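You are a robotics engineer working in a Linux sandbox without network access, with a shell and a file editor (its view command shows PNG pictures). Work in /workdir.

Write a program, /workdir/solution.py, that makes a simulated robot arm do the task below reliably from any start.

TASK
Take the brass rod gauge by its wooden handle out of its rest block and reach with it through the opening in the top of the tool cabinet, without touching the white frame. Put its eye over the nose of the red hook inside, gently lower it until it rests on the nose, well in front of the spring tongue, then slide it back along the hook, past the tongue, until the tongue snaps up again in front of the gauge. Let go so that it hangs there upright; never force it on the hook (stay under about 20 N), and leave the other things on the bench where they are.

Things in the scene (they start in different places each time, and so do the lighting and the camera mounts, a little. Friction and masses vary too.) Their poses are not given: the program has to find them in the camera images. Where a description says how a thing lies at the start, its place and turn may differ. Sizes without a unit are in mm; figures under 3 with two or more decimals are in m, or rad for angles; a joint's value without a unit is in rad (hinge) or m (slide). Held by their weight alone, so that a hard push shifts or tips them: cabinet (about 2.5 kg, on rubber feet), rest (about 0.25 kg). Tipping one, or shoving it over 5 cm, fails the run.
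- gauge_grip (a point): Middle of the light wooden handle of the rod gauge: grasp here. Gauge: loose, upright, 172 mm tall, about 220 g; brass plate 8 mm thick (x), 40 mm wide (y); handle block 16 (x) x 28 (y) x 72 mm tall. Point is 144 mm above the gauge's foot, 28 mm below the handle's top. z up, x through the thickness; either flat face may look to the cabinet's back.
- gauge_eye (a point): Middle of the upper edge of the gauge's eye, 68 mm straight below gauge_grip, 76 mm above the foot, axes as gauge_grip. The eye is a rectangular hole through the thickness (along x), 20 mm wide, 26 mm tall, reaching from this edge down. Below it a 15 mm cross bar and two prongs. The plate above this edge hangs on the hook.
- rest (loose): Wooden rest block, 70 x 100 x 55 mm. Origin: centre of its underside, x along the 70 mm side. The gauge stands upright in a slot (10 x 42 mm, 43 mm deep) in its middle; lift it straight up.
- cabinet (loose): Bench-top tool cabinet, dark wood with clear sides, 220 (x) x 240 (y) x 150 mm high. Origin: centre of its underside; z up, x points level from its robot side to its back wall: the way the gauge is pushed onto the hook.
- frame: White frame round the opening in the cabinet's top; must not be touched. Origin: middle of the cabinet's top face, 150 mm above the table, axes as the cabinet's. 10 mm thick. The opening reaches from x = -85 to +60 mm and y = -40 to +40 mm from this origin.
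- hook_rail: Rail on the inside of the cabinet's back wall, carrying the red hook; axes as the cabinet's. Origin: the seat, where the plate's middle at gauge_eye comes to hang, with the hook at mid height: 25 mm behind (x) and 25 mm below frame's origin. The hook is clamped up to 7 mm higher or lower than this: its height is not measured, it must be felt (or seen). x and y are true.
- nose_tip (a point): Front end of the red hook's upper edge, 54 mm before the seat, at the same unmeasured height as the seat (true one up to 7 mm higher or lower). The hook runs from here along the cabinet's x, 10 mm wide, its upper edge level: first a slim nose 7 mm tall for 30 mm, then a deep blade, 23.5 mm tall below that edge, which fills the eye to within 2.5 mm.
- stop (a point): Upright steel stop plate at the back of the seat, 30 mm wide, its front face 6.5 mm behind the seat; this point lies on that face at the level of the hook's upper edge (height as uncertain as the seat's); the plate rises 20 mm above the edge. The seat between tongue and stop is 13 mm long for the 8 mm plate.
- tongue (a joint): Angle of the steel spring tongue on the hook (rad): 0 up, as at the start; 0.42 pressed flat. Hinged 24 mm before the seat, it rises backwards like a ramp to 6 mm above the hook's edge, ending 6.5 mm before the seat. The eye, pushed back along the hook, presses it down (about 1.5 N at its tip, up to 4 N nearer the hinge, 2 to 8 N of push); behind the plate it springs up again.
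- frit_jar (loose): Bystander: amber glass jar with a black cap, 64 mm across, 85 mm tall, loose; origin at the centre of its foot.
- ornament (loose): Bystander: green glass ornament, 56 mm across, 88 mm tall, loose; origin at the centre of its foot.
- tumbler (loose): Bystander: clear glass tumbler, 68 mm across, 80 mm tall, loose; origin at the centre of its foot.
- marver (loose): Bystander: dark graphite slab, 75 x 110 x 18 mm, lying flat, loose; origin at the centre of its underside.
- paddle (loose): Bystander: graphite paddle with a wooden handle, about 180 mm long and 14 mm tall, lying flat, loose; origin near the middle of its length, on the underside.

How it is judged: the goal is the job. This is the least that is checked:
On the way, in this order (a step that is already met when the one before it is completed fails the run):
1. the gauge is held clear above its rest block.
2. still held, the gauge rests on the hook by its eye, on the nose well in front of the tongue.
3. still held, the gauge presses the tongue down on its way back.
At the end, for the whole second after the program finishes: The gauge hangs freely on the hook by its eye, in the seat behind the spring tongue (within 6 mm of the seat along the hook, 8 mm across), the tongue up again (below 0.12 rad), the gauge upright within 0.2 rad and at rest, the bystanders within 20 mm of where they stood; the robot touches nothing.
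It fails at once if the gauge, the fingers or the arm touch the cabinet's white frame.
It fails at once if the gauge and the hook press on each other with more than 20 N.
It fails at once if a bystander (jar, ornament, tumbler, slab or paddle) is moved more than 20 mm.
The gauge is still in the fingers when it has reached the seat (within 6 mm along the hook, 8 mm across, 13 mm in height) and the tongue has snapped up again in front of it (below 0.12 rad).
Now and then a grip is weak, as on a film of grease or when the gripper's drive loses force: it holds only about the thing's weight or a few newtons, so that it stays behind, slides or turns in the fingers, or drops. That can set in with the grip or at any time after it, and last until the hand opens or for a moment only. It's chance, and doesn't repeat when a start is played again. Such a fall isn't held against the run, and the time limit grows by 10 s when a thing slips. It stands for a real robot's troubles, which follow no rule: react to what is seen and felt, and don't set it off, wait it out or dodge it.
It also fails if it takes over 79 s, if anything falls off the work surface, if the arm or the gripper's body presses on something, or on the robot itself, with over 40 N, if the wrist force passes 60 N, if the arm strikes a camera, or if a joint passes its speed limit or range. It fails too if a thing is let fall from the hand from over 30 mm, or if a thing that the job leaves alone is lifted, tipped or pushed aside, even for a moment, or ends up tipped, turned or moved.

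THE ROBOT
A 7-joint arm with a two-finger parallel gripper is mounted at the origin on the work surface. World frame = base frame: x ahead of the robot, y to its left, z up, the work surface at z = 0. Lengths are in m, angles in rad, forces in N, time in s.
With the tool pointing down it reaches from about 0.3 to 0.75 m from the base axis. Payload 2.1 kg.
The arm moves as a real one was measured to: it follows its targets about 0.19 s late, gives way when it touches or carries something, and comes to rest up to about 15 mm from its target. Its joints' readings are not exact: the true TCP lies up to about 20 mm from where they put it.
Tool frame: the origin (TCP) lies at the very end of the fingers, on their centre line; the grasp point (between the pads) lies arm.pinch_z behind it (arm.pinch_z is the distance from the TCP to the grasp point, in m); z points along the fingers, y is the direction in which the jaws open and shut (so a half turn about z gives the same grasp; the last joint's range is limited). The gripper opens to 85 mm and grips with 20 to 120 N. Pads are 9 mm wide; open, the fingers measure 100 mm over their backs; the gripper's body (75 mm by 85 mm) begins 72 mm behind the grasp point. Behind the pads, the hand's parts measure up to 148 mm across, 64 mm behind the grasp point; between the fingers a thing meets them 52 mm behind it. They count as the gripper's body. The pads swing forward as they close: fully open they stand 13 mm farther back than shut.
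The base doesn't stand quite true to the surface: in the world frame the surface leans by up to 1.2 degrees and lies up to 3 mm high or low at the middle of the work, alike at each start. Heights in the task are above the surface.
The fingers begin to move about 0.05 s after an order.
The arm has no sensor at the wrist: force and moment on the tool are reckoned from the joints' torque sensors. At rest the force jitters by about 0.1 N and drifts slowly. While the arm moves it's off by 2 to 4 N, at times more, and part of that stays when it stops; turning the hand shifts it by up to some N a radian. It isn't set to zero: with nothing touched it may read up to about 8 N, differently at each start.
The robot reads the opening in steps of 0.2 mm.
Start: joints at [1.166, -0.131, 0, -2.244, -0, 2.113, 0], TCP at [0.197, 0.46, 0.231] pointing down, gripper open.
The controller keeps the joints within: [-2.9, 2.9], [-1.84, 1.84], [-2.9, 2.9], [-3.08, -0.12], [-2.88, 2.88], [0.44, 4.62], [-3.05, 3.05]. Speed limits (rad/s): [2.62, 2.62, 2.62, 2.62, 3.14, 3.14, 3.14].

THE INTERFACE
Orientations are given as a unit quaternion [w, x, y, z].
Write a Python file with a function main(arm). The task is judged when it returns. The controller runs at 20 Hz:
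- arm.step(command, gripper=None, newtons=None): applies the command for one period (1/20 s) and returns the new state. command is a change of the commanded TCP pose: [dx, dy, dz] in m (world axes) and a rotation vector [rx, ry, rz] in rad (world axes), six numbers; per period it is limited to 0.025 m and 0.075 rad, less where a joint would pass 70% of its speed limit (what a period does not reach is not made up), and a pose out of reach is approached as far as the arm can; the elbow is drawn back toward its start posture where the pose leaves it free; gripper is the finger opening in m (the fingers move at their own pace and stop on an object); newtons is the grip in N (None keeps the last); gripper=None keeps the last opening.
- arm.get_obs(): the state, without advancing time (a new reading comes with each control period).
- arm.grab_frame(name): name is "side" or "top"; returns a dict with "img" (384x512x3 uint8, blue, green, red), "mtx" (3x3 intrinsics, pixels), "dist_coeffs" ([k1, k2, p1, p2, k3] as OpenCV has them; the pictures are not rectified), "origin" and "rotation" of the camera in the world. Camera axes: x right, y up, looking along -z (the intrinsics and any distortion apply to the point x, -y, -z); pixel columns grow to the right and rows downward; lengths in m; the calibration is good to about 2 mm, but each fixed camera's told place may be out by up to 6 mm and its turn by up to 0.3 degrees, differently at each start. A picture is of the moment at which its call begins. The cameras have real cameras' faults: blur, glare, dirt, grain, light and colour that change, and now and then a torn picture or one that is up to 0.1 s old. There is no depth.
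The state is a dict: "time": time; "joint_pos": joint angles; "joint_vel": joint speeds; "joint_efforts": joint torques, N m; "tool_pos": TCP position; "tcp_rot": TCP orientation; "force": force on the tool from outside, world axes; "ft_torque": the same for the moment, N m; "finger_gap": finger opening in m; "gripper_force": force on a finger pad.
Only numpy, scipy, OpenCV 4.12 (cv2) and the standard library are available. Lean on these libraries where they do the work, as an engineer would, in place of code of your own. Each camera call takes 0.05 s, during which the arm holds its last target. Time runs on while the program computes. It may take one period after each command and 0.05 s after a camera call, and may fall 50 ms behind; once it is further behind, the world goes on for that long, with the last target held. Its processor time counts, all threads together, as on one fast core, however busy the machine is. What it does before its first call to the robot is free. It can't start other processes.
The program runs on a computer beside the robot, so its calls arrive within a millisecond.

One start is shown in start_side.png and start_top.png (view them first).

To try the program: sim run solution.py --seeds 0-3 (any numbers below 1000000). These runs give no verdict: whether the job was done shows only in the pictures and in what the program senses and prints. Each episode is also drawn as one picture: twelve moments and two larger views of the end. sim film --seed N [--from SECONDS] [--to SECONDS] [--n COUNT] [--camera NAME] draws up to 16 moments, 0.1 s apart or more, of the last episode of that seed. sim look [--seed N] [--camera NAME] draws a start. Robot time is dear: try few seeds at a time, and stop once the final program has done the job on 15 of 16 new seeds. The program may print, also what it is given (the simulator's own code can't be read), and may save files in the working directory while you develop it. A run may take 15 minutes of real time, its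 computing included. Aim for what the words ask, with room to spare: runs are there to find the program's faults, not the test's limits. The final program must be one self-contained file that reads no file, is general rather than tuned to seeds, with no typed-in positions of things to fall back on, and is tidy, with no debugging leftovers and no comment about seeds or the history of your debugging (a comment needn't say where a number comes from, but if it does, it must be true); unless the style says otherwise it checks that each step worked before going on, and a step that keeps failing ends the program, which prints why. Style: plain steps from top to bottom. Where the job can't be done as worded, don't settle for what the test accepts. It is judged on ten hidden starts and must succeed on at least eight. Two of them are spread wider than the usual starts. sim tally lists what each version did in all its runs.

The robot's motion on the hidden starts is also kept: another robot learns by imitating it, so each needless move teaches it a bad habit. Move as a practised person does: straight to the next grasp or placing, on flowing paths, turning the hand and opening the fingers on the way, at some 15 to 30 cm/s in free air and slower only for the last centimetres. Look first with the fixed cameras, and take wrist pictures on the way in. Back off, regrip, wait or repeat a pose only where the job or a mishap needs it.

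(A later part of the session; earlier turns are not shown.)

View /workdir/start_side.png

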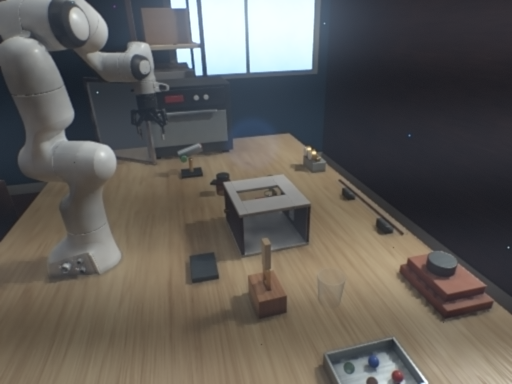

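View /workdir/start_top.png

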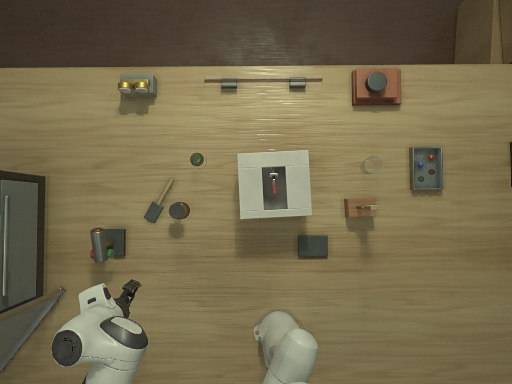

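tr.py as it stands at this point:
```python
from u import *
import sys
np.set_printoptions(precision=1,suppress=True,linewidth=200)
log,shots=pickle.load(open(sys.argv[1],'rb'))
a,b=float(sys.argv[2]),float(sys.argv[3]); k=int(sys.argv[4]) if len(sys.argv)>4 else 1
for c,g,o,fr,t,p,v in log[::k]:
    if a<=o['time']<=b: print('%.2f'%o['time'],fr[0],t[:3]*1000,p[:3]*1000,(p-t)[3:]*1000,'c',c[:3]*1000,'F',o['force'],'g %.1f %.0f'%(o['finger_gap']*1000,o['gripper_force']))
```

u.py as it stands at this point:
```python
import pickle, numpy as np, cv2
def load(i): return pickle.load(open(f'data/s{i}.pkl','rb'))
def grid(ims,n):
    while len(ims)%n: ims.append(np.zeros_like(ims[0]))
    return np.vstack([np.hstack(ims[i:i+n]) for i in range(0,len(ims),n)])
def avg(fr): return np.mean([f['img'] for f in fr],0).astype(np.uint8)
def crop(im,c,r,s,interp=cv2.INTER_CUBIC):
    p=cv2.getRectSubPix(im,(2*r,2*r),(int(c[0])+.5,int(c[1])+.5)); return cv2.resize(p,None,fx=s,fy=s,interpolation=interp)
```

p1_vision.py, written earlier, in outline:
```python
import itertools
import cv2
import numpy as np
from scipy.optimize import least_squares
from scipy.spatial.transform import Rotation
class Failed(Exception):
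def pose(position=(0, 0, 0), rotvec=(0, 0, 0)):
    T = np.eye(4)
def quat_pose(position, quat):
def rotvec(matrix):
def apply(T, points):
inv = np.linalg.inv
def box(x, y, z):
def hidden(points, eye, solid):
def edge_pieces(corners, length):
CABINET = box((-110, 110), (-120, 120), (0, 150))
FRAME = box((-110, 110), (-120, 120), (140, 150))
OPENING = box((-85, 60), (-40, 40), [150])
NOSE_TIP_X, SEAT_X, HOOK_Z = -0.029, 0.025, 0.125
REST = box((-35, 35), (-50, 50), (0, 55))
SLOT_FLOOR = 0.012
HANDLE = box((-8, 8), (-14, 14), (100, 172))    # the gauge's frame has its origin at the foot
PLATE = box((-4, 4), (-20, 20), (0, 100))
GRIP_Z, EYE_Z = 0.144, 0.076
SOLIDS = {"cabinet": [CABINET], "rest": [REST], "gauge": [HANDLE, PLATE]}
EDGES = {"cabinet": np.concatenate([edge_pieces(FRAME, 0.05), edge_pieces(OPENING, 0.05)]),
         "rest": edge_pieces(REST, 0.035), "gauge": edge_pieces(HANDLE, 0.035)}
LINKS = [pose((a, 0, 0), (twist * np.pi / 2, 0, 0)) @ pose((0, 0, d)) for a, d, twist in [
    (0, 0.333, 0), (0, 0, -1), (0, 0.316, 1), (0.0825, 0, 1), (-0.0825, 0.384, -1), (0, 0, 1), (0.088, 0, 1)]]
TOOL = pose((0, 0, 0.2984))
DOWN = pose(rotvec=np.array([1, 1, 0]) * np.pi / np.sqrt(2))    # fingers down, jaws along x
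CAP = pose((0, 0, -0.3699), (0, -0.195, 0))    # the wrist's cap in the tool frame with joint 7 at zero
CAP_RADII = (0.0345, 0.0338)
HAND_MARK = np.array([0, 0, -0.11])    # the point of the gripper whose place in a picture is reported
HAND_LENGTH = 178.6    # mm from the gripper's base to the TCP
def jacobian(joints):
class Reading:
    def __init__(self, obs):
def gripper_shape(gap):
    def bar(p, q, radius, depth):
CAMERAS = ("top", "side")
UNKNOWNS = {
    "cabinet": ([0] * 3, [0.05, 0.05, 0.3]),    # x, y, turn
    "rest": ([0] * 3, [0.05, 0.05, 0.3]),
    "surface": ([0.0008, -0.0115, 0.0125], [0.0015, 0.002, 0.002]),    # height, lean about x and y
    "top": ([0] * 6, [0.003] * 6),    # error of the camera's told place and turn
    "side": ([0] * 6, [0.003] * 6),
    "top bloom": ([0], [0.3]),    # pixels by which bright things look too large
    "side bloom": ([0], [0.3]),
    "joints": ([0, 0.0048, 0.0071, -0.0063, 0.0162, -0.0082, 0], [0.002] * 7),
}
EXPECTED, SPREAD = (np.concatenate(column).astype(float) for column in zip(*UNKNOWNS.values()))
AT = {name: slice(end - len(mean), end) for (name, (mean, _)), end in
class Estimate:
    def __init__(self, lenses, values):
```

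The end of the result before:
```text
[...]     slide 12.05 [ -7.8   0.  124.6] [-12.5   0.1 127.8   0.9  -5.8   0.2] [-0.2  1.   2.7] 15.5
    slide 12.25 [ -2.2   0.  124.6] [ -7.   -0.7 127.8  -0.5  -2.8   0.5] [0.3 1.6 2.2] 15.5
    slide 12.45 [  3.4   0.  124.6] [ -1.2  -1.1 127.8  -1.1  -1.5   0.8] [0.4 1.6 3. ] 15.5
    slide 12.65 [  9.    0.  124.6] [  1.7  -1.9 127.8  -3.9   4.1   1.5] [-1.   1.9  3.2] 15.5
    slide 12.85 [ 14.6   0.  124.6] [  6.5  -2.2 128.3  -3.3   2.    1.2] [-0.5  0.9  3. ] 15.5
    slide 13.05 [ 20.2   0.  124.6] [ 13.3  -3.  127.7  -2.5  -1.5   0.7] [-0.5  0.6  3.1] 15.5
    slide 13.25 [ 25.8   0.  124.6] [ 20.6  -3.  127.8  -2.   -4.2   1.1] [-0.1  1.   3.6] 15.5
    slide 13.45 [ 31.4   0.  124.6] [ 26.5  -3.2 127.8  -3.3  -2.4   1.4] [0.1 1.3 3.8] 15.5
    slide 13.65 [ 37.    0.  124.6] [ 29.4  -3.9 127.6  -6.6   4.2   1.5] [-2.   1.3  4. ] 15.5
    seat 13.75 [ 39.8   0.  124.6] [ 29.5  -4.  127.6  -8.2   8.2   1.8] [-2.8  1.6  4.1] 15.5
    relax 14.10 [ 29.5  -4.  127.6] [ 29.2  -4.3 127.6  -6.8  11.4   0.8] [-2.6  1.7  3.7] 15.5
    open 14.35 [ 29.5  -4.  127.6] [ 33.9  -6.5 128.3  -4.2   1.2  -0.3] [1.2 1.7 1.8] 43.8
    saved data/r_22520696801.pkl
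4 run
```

```bash
cd /workdir; python3 tr.py data/r_22520696801.pkl 5.4 15 4 | cut -c1-150; cat > t11.py <<'E'
from u import *
from p1_vision import *
import glob,sys
def lens(shots):
    return {n:(quat_pose(f['origin'],f['rotation'])@pose(rotvec=(np.pi,0,0)),f['mtx'],f['dist_coeffs']) for n,o,f,_ in shots[:2]}
if __name__=='__main__':
  rows=[]
  for fn in sys.argv[1:]:
    log,shots=pickle.load(open(fn,'rb'));L=[]
    for n,o,f,st in shots:
        if n=='side' and st and st[2]:
            e=Estimate(lens(shots),st[0]);pr=e.view('side',e.hand(Reading(o))@st[1]@pose((0,0,-EYE_Z)))
            c=pr([0,0,.085]);im=crop(f['img'],c,50,4)[:,90:310].copy()
            for p in pr(np.array([[0,-.02,0],[0,.02,0],[0,-.014,.1]])): cv2.circle(im,tuple(((p-c.astype(int)+50)*4-[90,0]-.5).astype(int)),1,(0,255,0),-1)
            cv2.putText(im,'%.1f'%o['time'],(2,15),0,.5,(0,255,255));L.append(im)
    rows.append(grid(L[:8],8))
  cv2.imwrite('z.png',np.vstack(rows))
E
python3 t11.py data/r_225*
```

View /workdir/z.png

```text
5.55 g [ 0.  0. 76.] [-0.4  0.3 76.1] [-0.   5.6  0.2] c [-0.1 -0.  -0. ] F [-0.4 -1.  -0. ] g 21.6 0
5.75 c [ -61.9 -338.4   89.3] [ -62.  -338.5   88. ] [ 0.3 -0.1 -0. ] c [-0.4  0.1  1. ] F [-0.6 -0.6 -1.6] g 14.4 68
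5.95 c [ -61.9 -338.4  104.7] [ -61.9 -338.3   88.3] [-0.5 -0.3  0.7] c [ 0.1 -0.2  5.7] F [-0.8 -0.8 -2.8] g 15.3 26
6.15 c [ -61.9 -338.4  124.7] [ -60.5 -338.    92.9] [-0.3 -2.7  1.4] c [-0.3 -0.   6.6] F [-0.8 -1.9 -5.4] g 15.5 26
6.40 c [ -61.9 -338.4  164.2] [ -59.5 -336.2  122.2] [10.8 -3.2  3.5] c [-0.4 -0.  18.4] F [-1.5 -4.  -2. ] g 15.5 26
6.65 c [ -61.9 -338.   221.8] [ -59.2 -335.5  163.5] [12.  -7.1 10.6] c [-0.   0.3 10.3] F [-0.3 -3.5 -3.3] g 15.5 26
6.90 c [ -61.2 -319.7  263.5] [ -58.1 -333.6  219.3] [ 11.4 -12.4  34.6] c [1.1 6.1 5.5] F [ 0.7 -3.3 -3.1] g 15.5 26
7.15 c [ -59.4 -275.7  275.9] [ -59.2 -317.8  263. ] [  7.5 -11.8  67.1] c [ 2.4 10.   0.7] F [-0.4 -3.8 -1.9] g 15.5 26
7.35 c [ -57.5 -229.5  276. ] [ -58.9 -284.7  274.9] [-6.3 -2.9 83.8] c [ 3.1 12.5  0.4] F [-0.2 -1.2 -2.9] g 15.5 26
7.55 c [ -55.4 -180.6  276. ] [ -58.5 -242.   276.3] [-11.6  -0.8  89.2] c [ 3.3 11.8 -0.3] F [-1.2 -1.8 -2.3] g 15.5 26
7.75 c [ -53.4 -131.7  276. ] [ -60.3 -193.4  275.8] [-9.2 -0.6 89.7] c [ 3.7 11.8 -0. ] F [-0.9 -0.8 -3.7] g 15.5 26
7.95 c [-51.4 -82.8 276. ] [ -59.8 -145.5  275.3] [-10.1  -0.9  89.2] c [ 3.4 11.9 -0.1] F [-1.5  0.2 -2.5] g 15.5 26
8.15 c [-49.7 -40.5 275.9] [-56.2 -97.7 275.5] [-9.7 -4.  79.1] c [ 2.4  8.7 -0.2] F [-1.2 -1.1 -3. ] g 15.5 26
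8.35 c [-48.5 -12.  266.9] [-52.7 -53.1 274.9] [-8.3 -7.2 59. ] c [ 2.3  6.2 -4. ] F [-1.9  0.3 -2.1] g 15.5 26
8.60 c [-48.   -0.  233.8] [-52.5 -17.5 265.9] [-8.1  4.4 21.7] c [ 1.   1.  -7.1] F [-2.1 -1.1 -2.6] g 15.5 26
8.85 c [-48.    0.  201.3] [-47.4  -3.8 237.9] [-4.4 11.   0.8] c [-0.7 -0.  -6. ] F [-2.2 -2.6 -2.2] g 15.5 26
9.15 c [-48.   0. 163.] [-47.9  -1.5 195.6] [-0.6 12.2 -2.9] c [  0.6  -0.3 -12.9] F [-1.4 -0.2 -1.3] g 15.5 26
9.40 c [-48.    0.  146.7] [-50.3  -0.1 167.2] [ 3.7  8.3 -2.8] c [ 0.3 -0.2 -2.7] F [-3.  -0.4 -1.9] g 15.5 26
9.65 c [-48.    0.  135.4] [-50.   -0.2 148.3] [ 4.5  8.9 -3. ] c [ 0.   0.1 -1.2] F [-0.8 -1.7 -1.1] g 15.5 26
9.90 c [-48.    0.  134.5] [-48.9  -0.1 138. ] [ 2.2  4.9 -1.7] c [ 0.2 -0.1 -0.6] F [-1.3 -1.9 -2. ] g 15.5 26
10.10 c [-43.8   0.  134.5] [-49.    0.3 135.9] [ 2.   3.7 -0.6] c [ 1.7 -0.6 -0.2] F [-1.2 -1.2 -2.2] g 15.5 26
10.30 c [-36.8   0.  134.5] [-47.3  -1.1 135.7] [ 0.9  0.6 -2. ] c [ 2.4 -0.1 -0.1] F [-2.3 -1.1 -1.8] g 15.5 26
10.50 c [-29.8   0.  134.5] [-42.7  -2.6 134.6] [-0.1 -0.4 -5.7] c [ 2.  -0.3 -0. ] F [-3.2 -1.4 -1.1] g 15.5 26
10.70 c [-22.8   0.  134.5] [-32.1  -0.1 134.4] [ 2.5 -5.3 -8.8] c [ 1.1 -0.7  0.1] F [-2.8 -0.6 -2.5] g 15.5 26
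10.90 c [-19.    0.  134.5] [-22.7   1.2 133.1] [ 4.4 -8.2 -6.5] c [-0.2 -0.1  0.4] F [-3.6  0.3 -2.2] g 15.5 26
11.10 c [-19.    0.  130.9] [-16.9   1.1 132.4] [ 5.4 -9.9 -3.9] c [-0.2  0.  -0.9] F [-2.9  0.1 -2.2] g 15.5 26
11.30 c [-19.    0.  127.3] [-17.    1.2 130.1] [ 3.5 -6.9 -2.7] c [-0.  -0.2 -0.9] F [-3.2  0.3 -1.8] g 15.5 26
11.50 c [-19.    0.  124.6] [-17.8   1.3 127.8] [ 1.5 -3.6 -1.8] c [-0.3 -0.1  0. ] F [-3.4  0.8  0.6] g 15.5 26
11.70 c [-17.6   0.  124.6] [-17.6   1.  127.7] [ 0.9 -3.7 -1.5] c [2.4 0.1 0.1] F [-3.4  1.   0.8] g 15.5 26
11.90 c [-12.    0.  124.6] [-17.1   0.7 127.7] [ 0.5 -4.2 -0.3] c [ 1.2 -0.4 -0. ] F [-3.5  0.7  0.5] g 15.5 26
12.10 c [ -6.4   0.  124.6] [-12.5   0.1 127.8] [ 0.9 -5.8  0.2] c [ 1.3 -0.4 -0. ] F [-2.8  0.4 -0.1] g 15.5 26
12.30 c [ -0.8   0.  124.6] [ -7.   -0.7 127.8] [-0.5 -2.8  0.5] c [ 1.3 -0.4 -0. ] F [-2.4  0.7 -0.2] g 15.5 26
12.50 c [  4.8   0.  124.6] [ -1.2  -1.1 127.8] [-1.1 -1.5  0.8] c [ 1.3 -0.4 -0. ] F [-2.9  1.2  0.6] g 15.5 26
12.70 c [ 10.4   0.  124.6] [  1.7  -1.9 127.8] [-3.9  4.1  1.5] c [ 1.2 -0.4 -0. ] F [-4.4  1.4  1.4] g 15.5 26
12.90 c [ 16.    0.  124.6] [  6.5  -2.2 128.3] [-3.3  2.   1.2] c [ 1.4 -0.3 -0. ] F [-3.4  0.6 -0.1] g 15.5 26
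13.10 c [ 21.6   0.  124.6] [ 13.3  -3.  127.7] [-2.5 -1.5  0.7] c [ 1.4 -0.3 -0. ] F [-3.4  0.3 -0.2] g 15.5 25
13.30 c [ 27.2   0.  124.6] [ 20.6  -3.  127.8] [-2.  -4.2  1.1] c [ 1.4 -0.4 -0. ] F [-2.7  0.7  1.2] g 15.5 25
13.50 c [ 32.8   0.  124.6] [ 26.5  -3.2 127.8] [-3.3 -2.4  1.4] c [ 1.4 -0.4 -0. ] F [-3.2  0.7  0.8] g 15.5 25
13.70 c [ 38.4   0.  124.6] [ 29.4  -3.9 127.6] [-6.6  4.2  1.5] c [ 1.2 -0.4 -0. ] F [-5.8  1.8  1.5] g 15.5 26
13.90 c [ 32.1  -3.  126.9] [ 29.5  -4.  127.6] [-8.3 10.4  1.7] c [-2.5 -0.4  1. ] F [-6.9  2.   2. ] g 15.5 26
14.10 c [ 29.5  -4.  127.6] [ 29.4  -4.1 127.6] [-6.7 11.2  0.9] c [-0.1 -0.   0. ] F [-4.6  1.7  0.6] g 15.5 25
14.30 c [ 29.5  -4.  127.6] [ 31.6  -5.4 127.9] [-5.5  6.1  0.2] c [ 0.1 -0.  -0. ] F [-2.   0.9 -0.8] g 36.3 0
14.50 c [ 29.5  -4.  131.3] [ 34.5  -7.2 128.4] [-4.3  0.5 -0.2] c [-0.8  0.7  2.2] F [-1.7  1.4 -0.6] g 49.9 0
14.70 c [ 29.5  -4.  153.9] [ 33.9  -6.5 129.6] [-3.8 -1.   1.2] c [-0.4  0.2  7.7] F [-1.7  0.7 -1.6] g 49.9 0
14.90 c [ 29.5  -4.  183.9] [ 34.5  -4.5 144.2] [  1.7 -13.1   2.8] c [0.4 0.  7.8] F [-1.7 -0.4 -2.3] g 49.9 0
```

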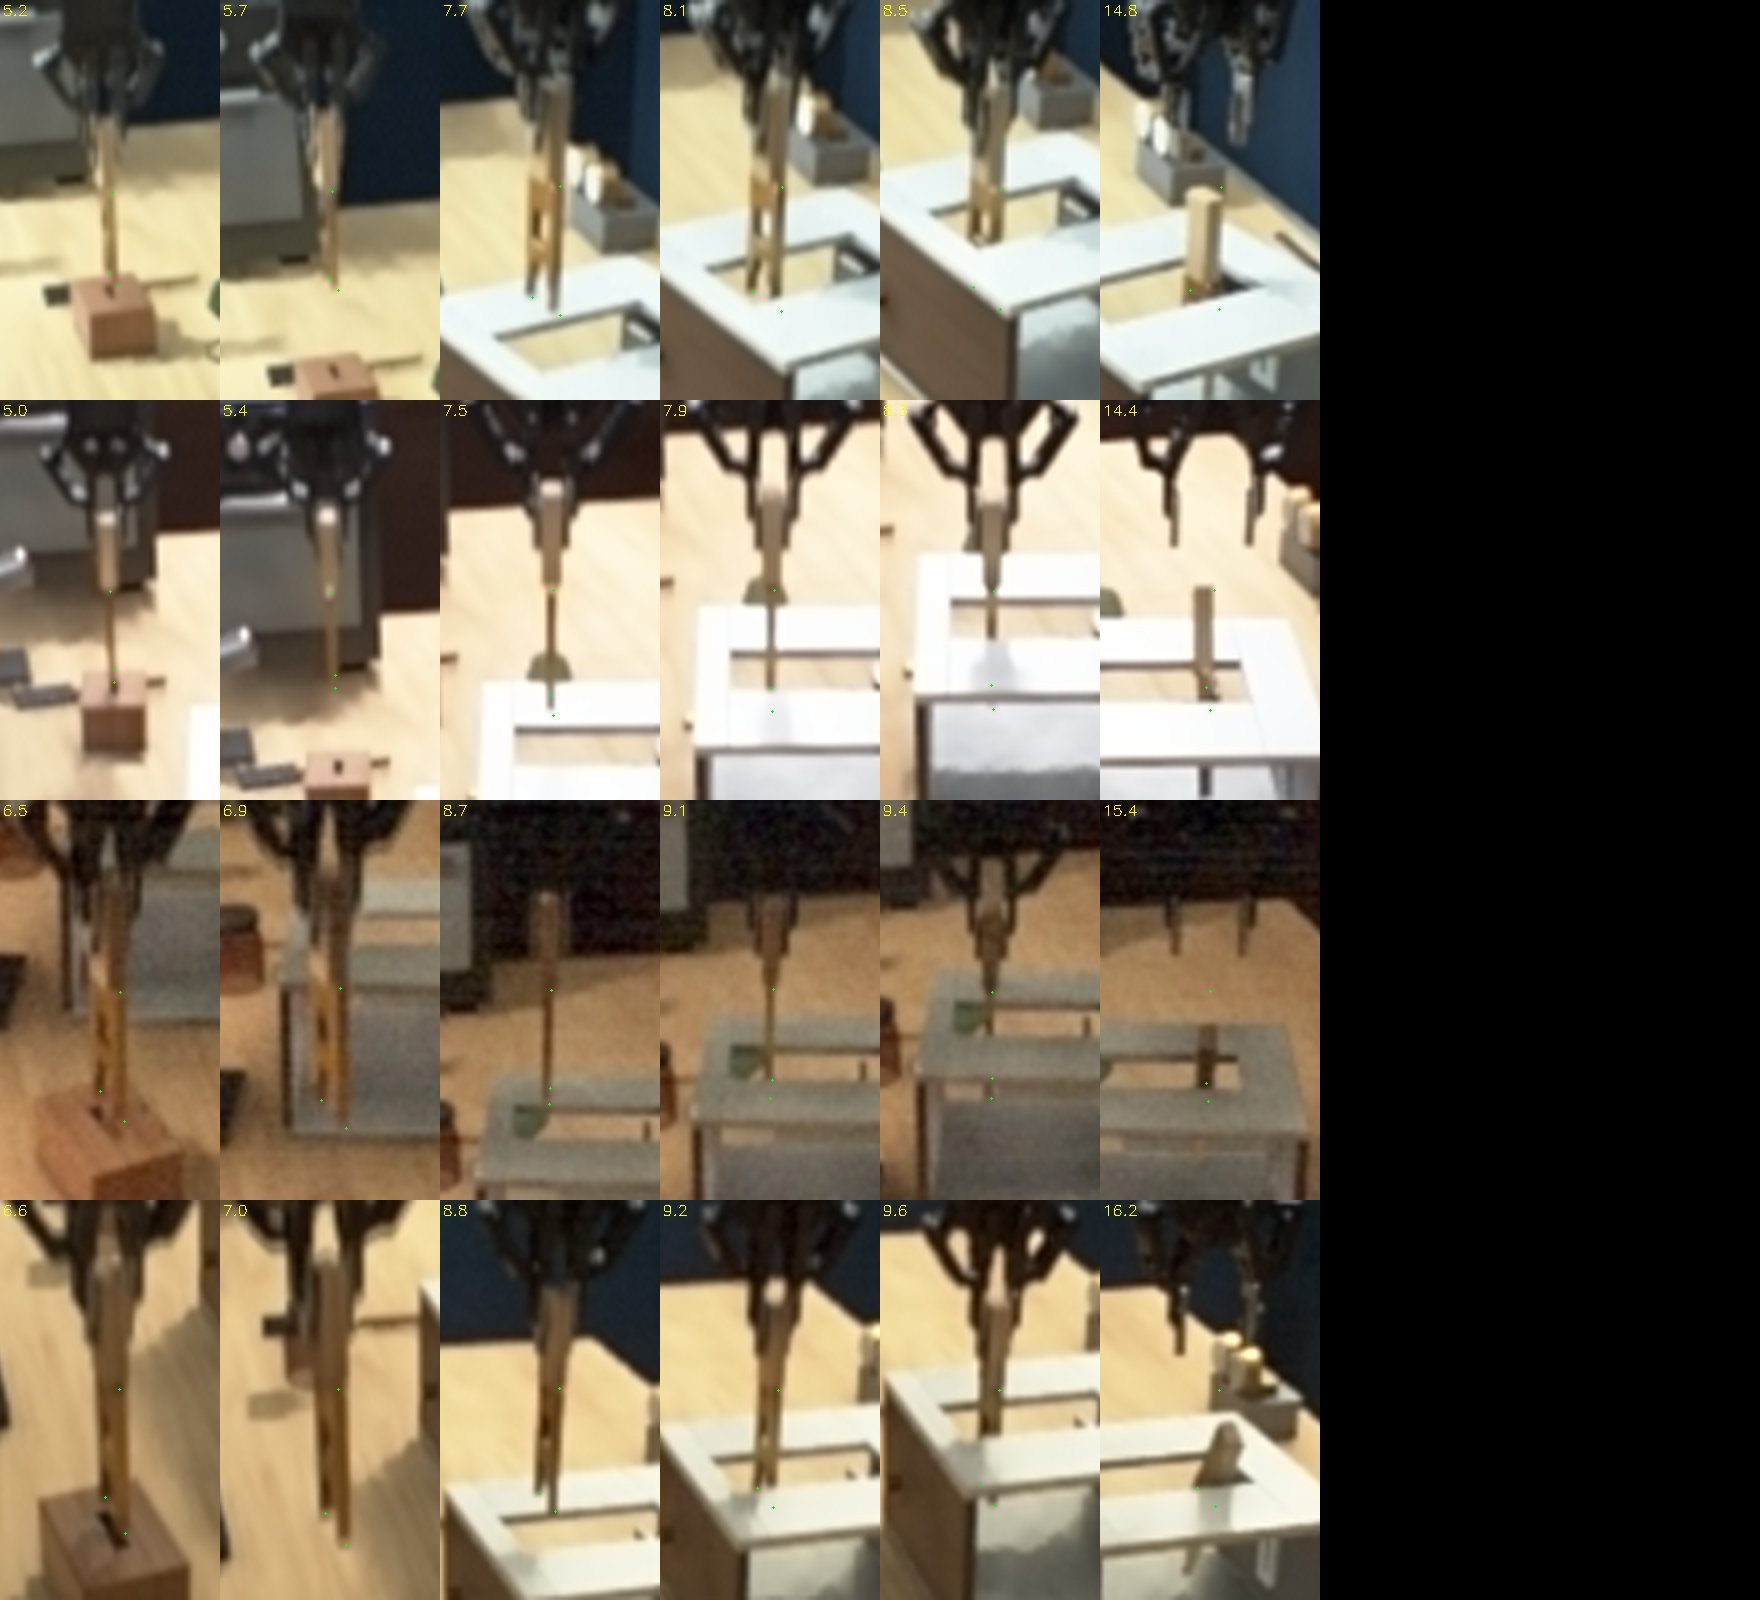

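```bash
cd /workdir; sim film --seed 3 --from 14.8 --to 17.6 --n 16; python3 tr.py data/r_22520972170.pkl 14.3 17 1 | cut -c1-150; ls -t pics | head -5
```

```text
picture: /workdir/pics/part_0_3.png
14.33 c [ 32.8   0.  112. ] [ 25.3  -4.1 121.9] [-0.6 -2.9  0.6] c [ 1.4  0.  -0. ] F [-1.4  1.6  3.6] g 14.4 69
14.38 c [ 34.2   0.  112. ] [ 26.6  -4.1 121.9] [-0.4 -2.6  0.5] c [ 1.4  0.  -0. ] F [-1.3  1.1  3.4] g 14.4 69
14.43 c [ 35.6   0.  112. ] [ 28.   -4.1 121.9] [-0.3 -2.2  0.6] c [ 1.4  0.  -0. ] F [-2.6  0.8  3.2] g 14.4 69
14.48 c [ 37.   0. 112.] [ 28.2  -4.1 122. ] [-0.1  1.1  0.3] c [ 1.2  0.  -0. ] F [-3.7  1.2  4. ] g 14.4 69
14.53 c [ 38.4   0.  112. ] [ 28.2  -4.1 122. ] [-0.   4.6 -0.1] c [ 1.2  0.  -0. ] F [-4.5  1.2  4.5] g 14.4 69
14.58 c [ 39.8   0.  112. ] [ 28.2  -4.1 122. ] [-0.   7.8 -0.2] c [ 1.2  0.  -0. ] F [-5.5  1.1  4.7] g 14.4 69
14.63 c [ 36.9  -1.  114.5] [ 28.2  -4.1 122. ] [-0.1 10.5 -0.4] c [-3.2 -1.3  2.9] F [-6.3  1.1  4.5] g 14.4 69
14.68 c [ 34.   -2.1 117. ] [ 28.3  -4.1 122. ] [-0.1 12.6 -0.5] c [-3.  -1.2  2.7] F [-6.3  1.4  4.4] g 14.4 69
14.73 c [ 31.1  -3.1 119.5] [ 28.3  -4.1 122.1] [-0.1 13.8 -0.5] c [-2.9 -1.2  2.6] F [-6.4  1.7  3.7] g 14.4 69
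14.78 c [ 28.2  -4.1 122. ] [ 28.2  -4.1 122. ] [-0.  14.  -0.3] c [-2.8 -1.2  2.6] F [-6.4  1.7  3.5] g 14.4 69
14.83 c [ 28.2  -4.1 122. ] [ 28.2  -4.2 122. ] [ 0.3 14.   0. ] c [-0.1  0.   0. ] F [-5.9  1.9  2. ] g 14.4 69
14.88 c [ 28.2  -4.1 122. ] [ 28.2  -4.2 122.1] [ 0.9 14.   0.6] c [-0.1  0.   0. ] F [-3.7  2.4  0.1] g 14.4 69
14.93 c [ 28.2  -4.1 122. ] [ 28.   -4.3 122.1] [ 1.6 14.2  1.3] c [-0.1  0.   0. ] F [-2.7  2.5 -0.5] g 14.4 68
14.98 c [ 28.2  -4.1 122. ] [ 27.9  -4.4 122.1] [ 2.1 14.4  1.7] c [-0.1  0.   0. ] F [-2.8  2.5 -0.3] g 14.4 68
15.03 c [ 28.2  -4.1 122. ] [ 27.9  -4.4 122.2] [ 2.5 14.3  1.8] c [-0.1  0.   0. ] F [-1.7  1.2 -1.1] g 20.4 0
15.08 c [ 28.2  -4.1 122. ] [ 28.3  -4.5 121.9] [ 2.5 12.9  1.7] c [-0.  0. -0.] F [-1.6  0.5 -0.9] g 27.8 0
15.13 c [ 28.2  -4.1 122. ] [ 29.7  -5.1 122. ] [2.3 8.8 1.1] c [ 0.1  0.  -0. ] F [-1.1  0.5 -0.5] g 35.4 0
15.18 c [ 28.2  -4.1 122. ] [ 30.9  -5.9 122.1] [1.8 5.2 0.4] c [ 0.1  0.  -0. ] F [-0.6  0.7 -0.2] g 42.8 0
15.23 c [ 28.2  -4.1 122.4] [ 31.7  -6.7 122.2] [ 1.4  2.9 -0.2] c [-2.9  2.   0.3] F [-0.6  0.5  0.1] g 49.3 0
15.28 c [ 28.2  -4.1 123.4] [ 31.9  -7.2 122.2] [ 1.1  2.1 -0.6] c [-0.6  0.8  1.1] F [-0.5  0.6  0. ] g 49.9 0
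15.33 c [ 28.2  -4.1 125.7] [ 31.9  -7.5 122.2] [ 0.9  2.1 -0.6] c [-0.4  0.6  2.4] F [-0.4  0.6 -0.1] g 49.9 0
15.38 c [ 28.2  -4.1 129.3] [ 31.7  -7.4 122.3] [ 0.9  2.2 -0.4] c [-0.2  0.4  3.8] F [-0.2  0.4 -0.2] g 49.9 0
15.43 c [ 28.2  -4.1 134.5] [ 31.3  -6.9 122.4] [0.9 2.5 0.3] c [0.1 0.1 5.5] F [-0.  -0.3 -0.7] g 49.9 0
15.48 c [ 28.2  -4.1 141. ] [ 31.1  -6.2 123. ] [0.8 2.  1.3] c [ 0.  -0.1  6.7] F [ 0.2 -0.1 -1.4] g 49.9 0
15.53 c [ 28.2  -4.1 148.2] [ 31.2  -5.4 124.3] [0.8 0.4 2.5] c [-0.2 -0.3  7.4] F [ 0.3 -0.3 -1.8] g 49.9 0
15.58 c [ 28.2  -4.1 155.7] [ 31.9  -4.6 126.6] [ 0.9 -3.   3.7] c [-0.5 -0.4  7.7] F [ 0.2  0.4 -1.9] g 49.9 0
15.63 c [ 28.2  -4.1 163.2] [ 32.8  -4.  129.9] [ 0.9 -7.9  4.5] c [-0.5 -0.3  7.8] F [ 1.3  0.9 -0.3] g 49.9 0
15.68 c [ 28.2  -4.1 170.7] [ 33.6  -3.6 134.4] [  1.1 -13.2   5. ] c [-0.5 -0.1  7.9] F [ 2.   1.1 -0.7] g 49.9 0
15.73 c [ 28.2  -4.1 178.2] [ 33.4  -3.6 139.9] [  0.9 -15.7   5.2] c [0.1 0.1 7.8] F [ 2.8  0.2 -0.7] g 49.9 0
15.78 c [ 28.2  -4.1 185.2] [ 32.4  -4.  146.6] [  0.6 -15.5   4.8] c [0.4 0.3 7.1] F [ 2.6 -0.1 -0.4] g 49.9 0
15.83 c [ 28.2  -4.1 191.4] [ 31.2  -4.4 154.4] [  0.2 -14.    4.2] c [0.5 0.3 5.9] F [ 1.6 -0.6  0.4] g 49.9 0
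15.88 c [ 28.2  -4.1 196.1] [ 30.1  -4.9 162.9] [ -0.3 -12.5   3.7] c [0.3 0.3 4.3] F [ 0.5 -0.3  0. ] g 49.9 0
15.93 c [ 28.2  -4.1 199.2] [ 29.5  -5.3 171.7] [ -0.7 -11.9   3.2] c [0.2 0.3 2.4] F [ 1.  -0.3  1.5] g 49.9 0
15.98 c [ 28.2  -4.1 201. ] [ 29.3  -5.6 180.3] [ -0.9 -12.2   2.8] c [0.  0.2 1. ] F [ 1.  -1.   1.6] g 49.9 0
16.03 c [ 28.2  -4.1 201.7] [ 29.3  -5.7 188.2] [ -1.  -13.2   2.6] c [-0.1  0.2 -0.3] F [ 0.2 -0.5 -0. ] g 49.9 0
16.08 c [ 28.2  -4.1 202. ] [ 29.4  -5.8 194.7] [ -1.1 -14.1   2.4] c [-0.1  0.3 -0.9] F [ 0.4 -0.4 -1.1] g 49.9 0
16.13 c [ 28.2  -4.1 202. ] [ 29.4  -5.8 199.5] [ -1.2 -14.6   2.4] c [-0.1  0.3 -1.1] F [ 0.1 -0.8 -0. ] g 49.9 0
16.18 c [ 28.2  -4.1 202. ] [ 29.4  -5.7 202.5] [ -1.3 -14.1   2.5] c [-0.1  0.2 -0.7] F [ 0.2 -0.7  0.2] g 49.9 0
16.23 c [ 28.2  -4.1 202. ] [ 29.   -5.6 203.8] [ -1.4 -12.6   2.7] c [ 0.2  0.1 -0. ] F [ 0.3 -0.6  0.4] g 49.9 0
part_0_3.png
film_29_4.png
film_29_3.png
film_29_2.png
film_29_1.png
```

View /workdir/pics/part_0_3.png

```bash
cd /workdir; python3 -c "
from u import *
L=[]
for s in (1,2,3,4):
    im=cv2.imread(f'pics/film_29_{s}.png'); L.append(cv2.resize(im[820:1020,850:1050],None,fx=2.4,fy=2.4,interpolation=cv2.INTER_CUBIC))
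cv2.imwrite('z.png',grid(L,4))"
```

View /workdir/z.png

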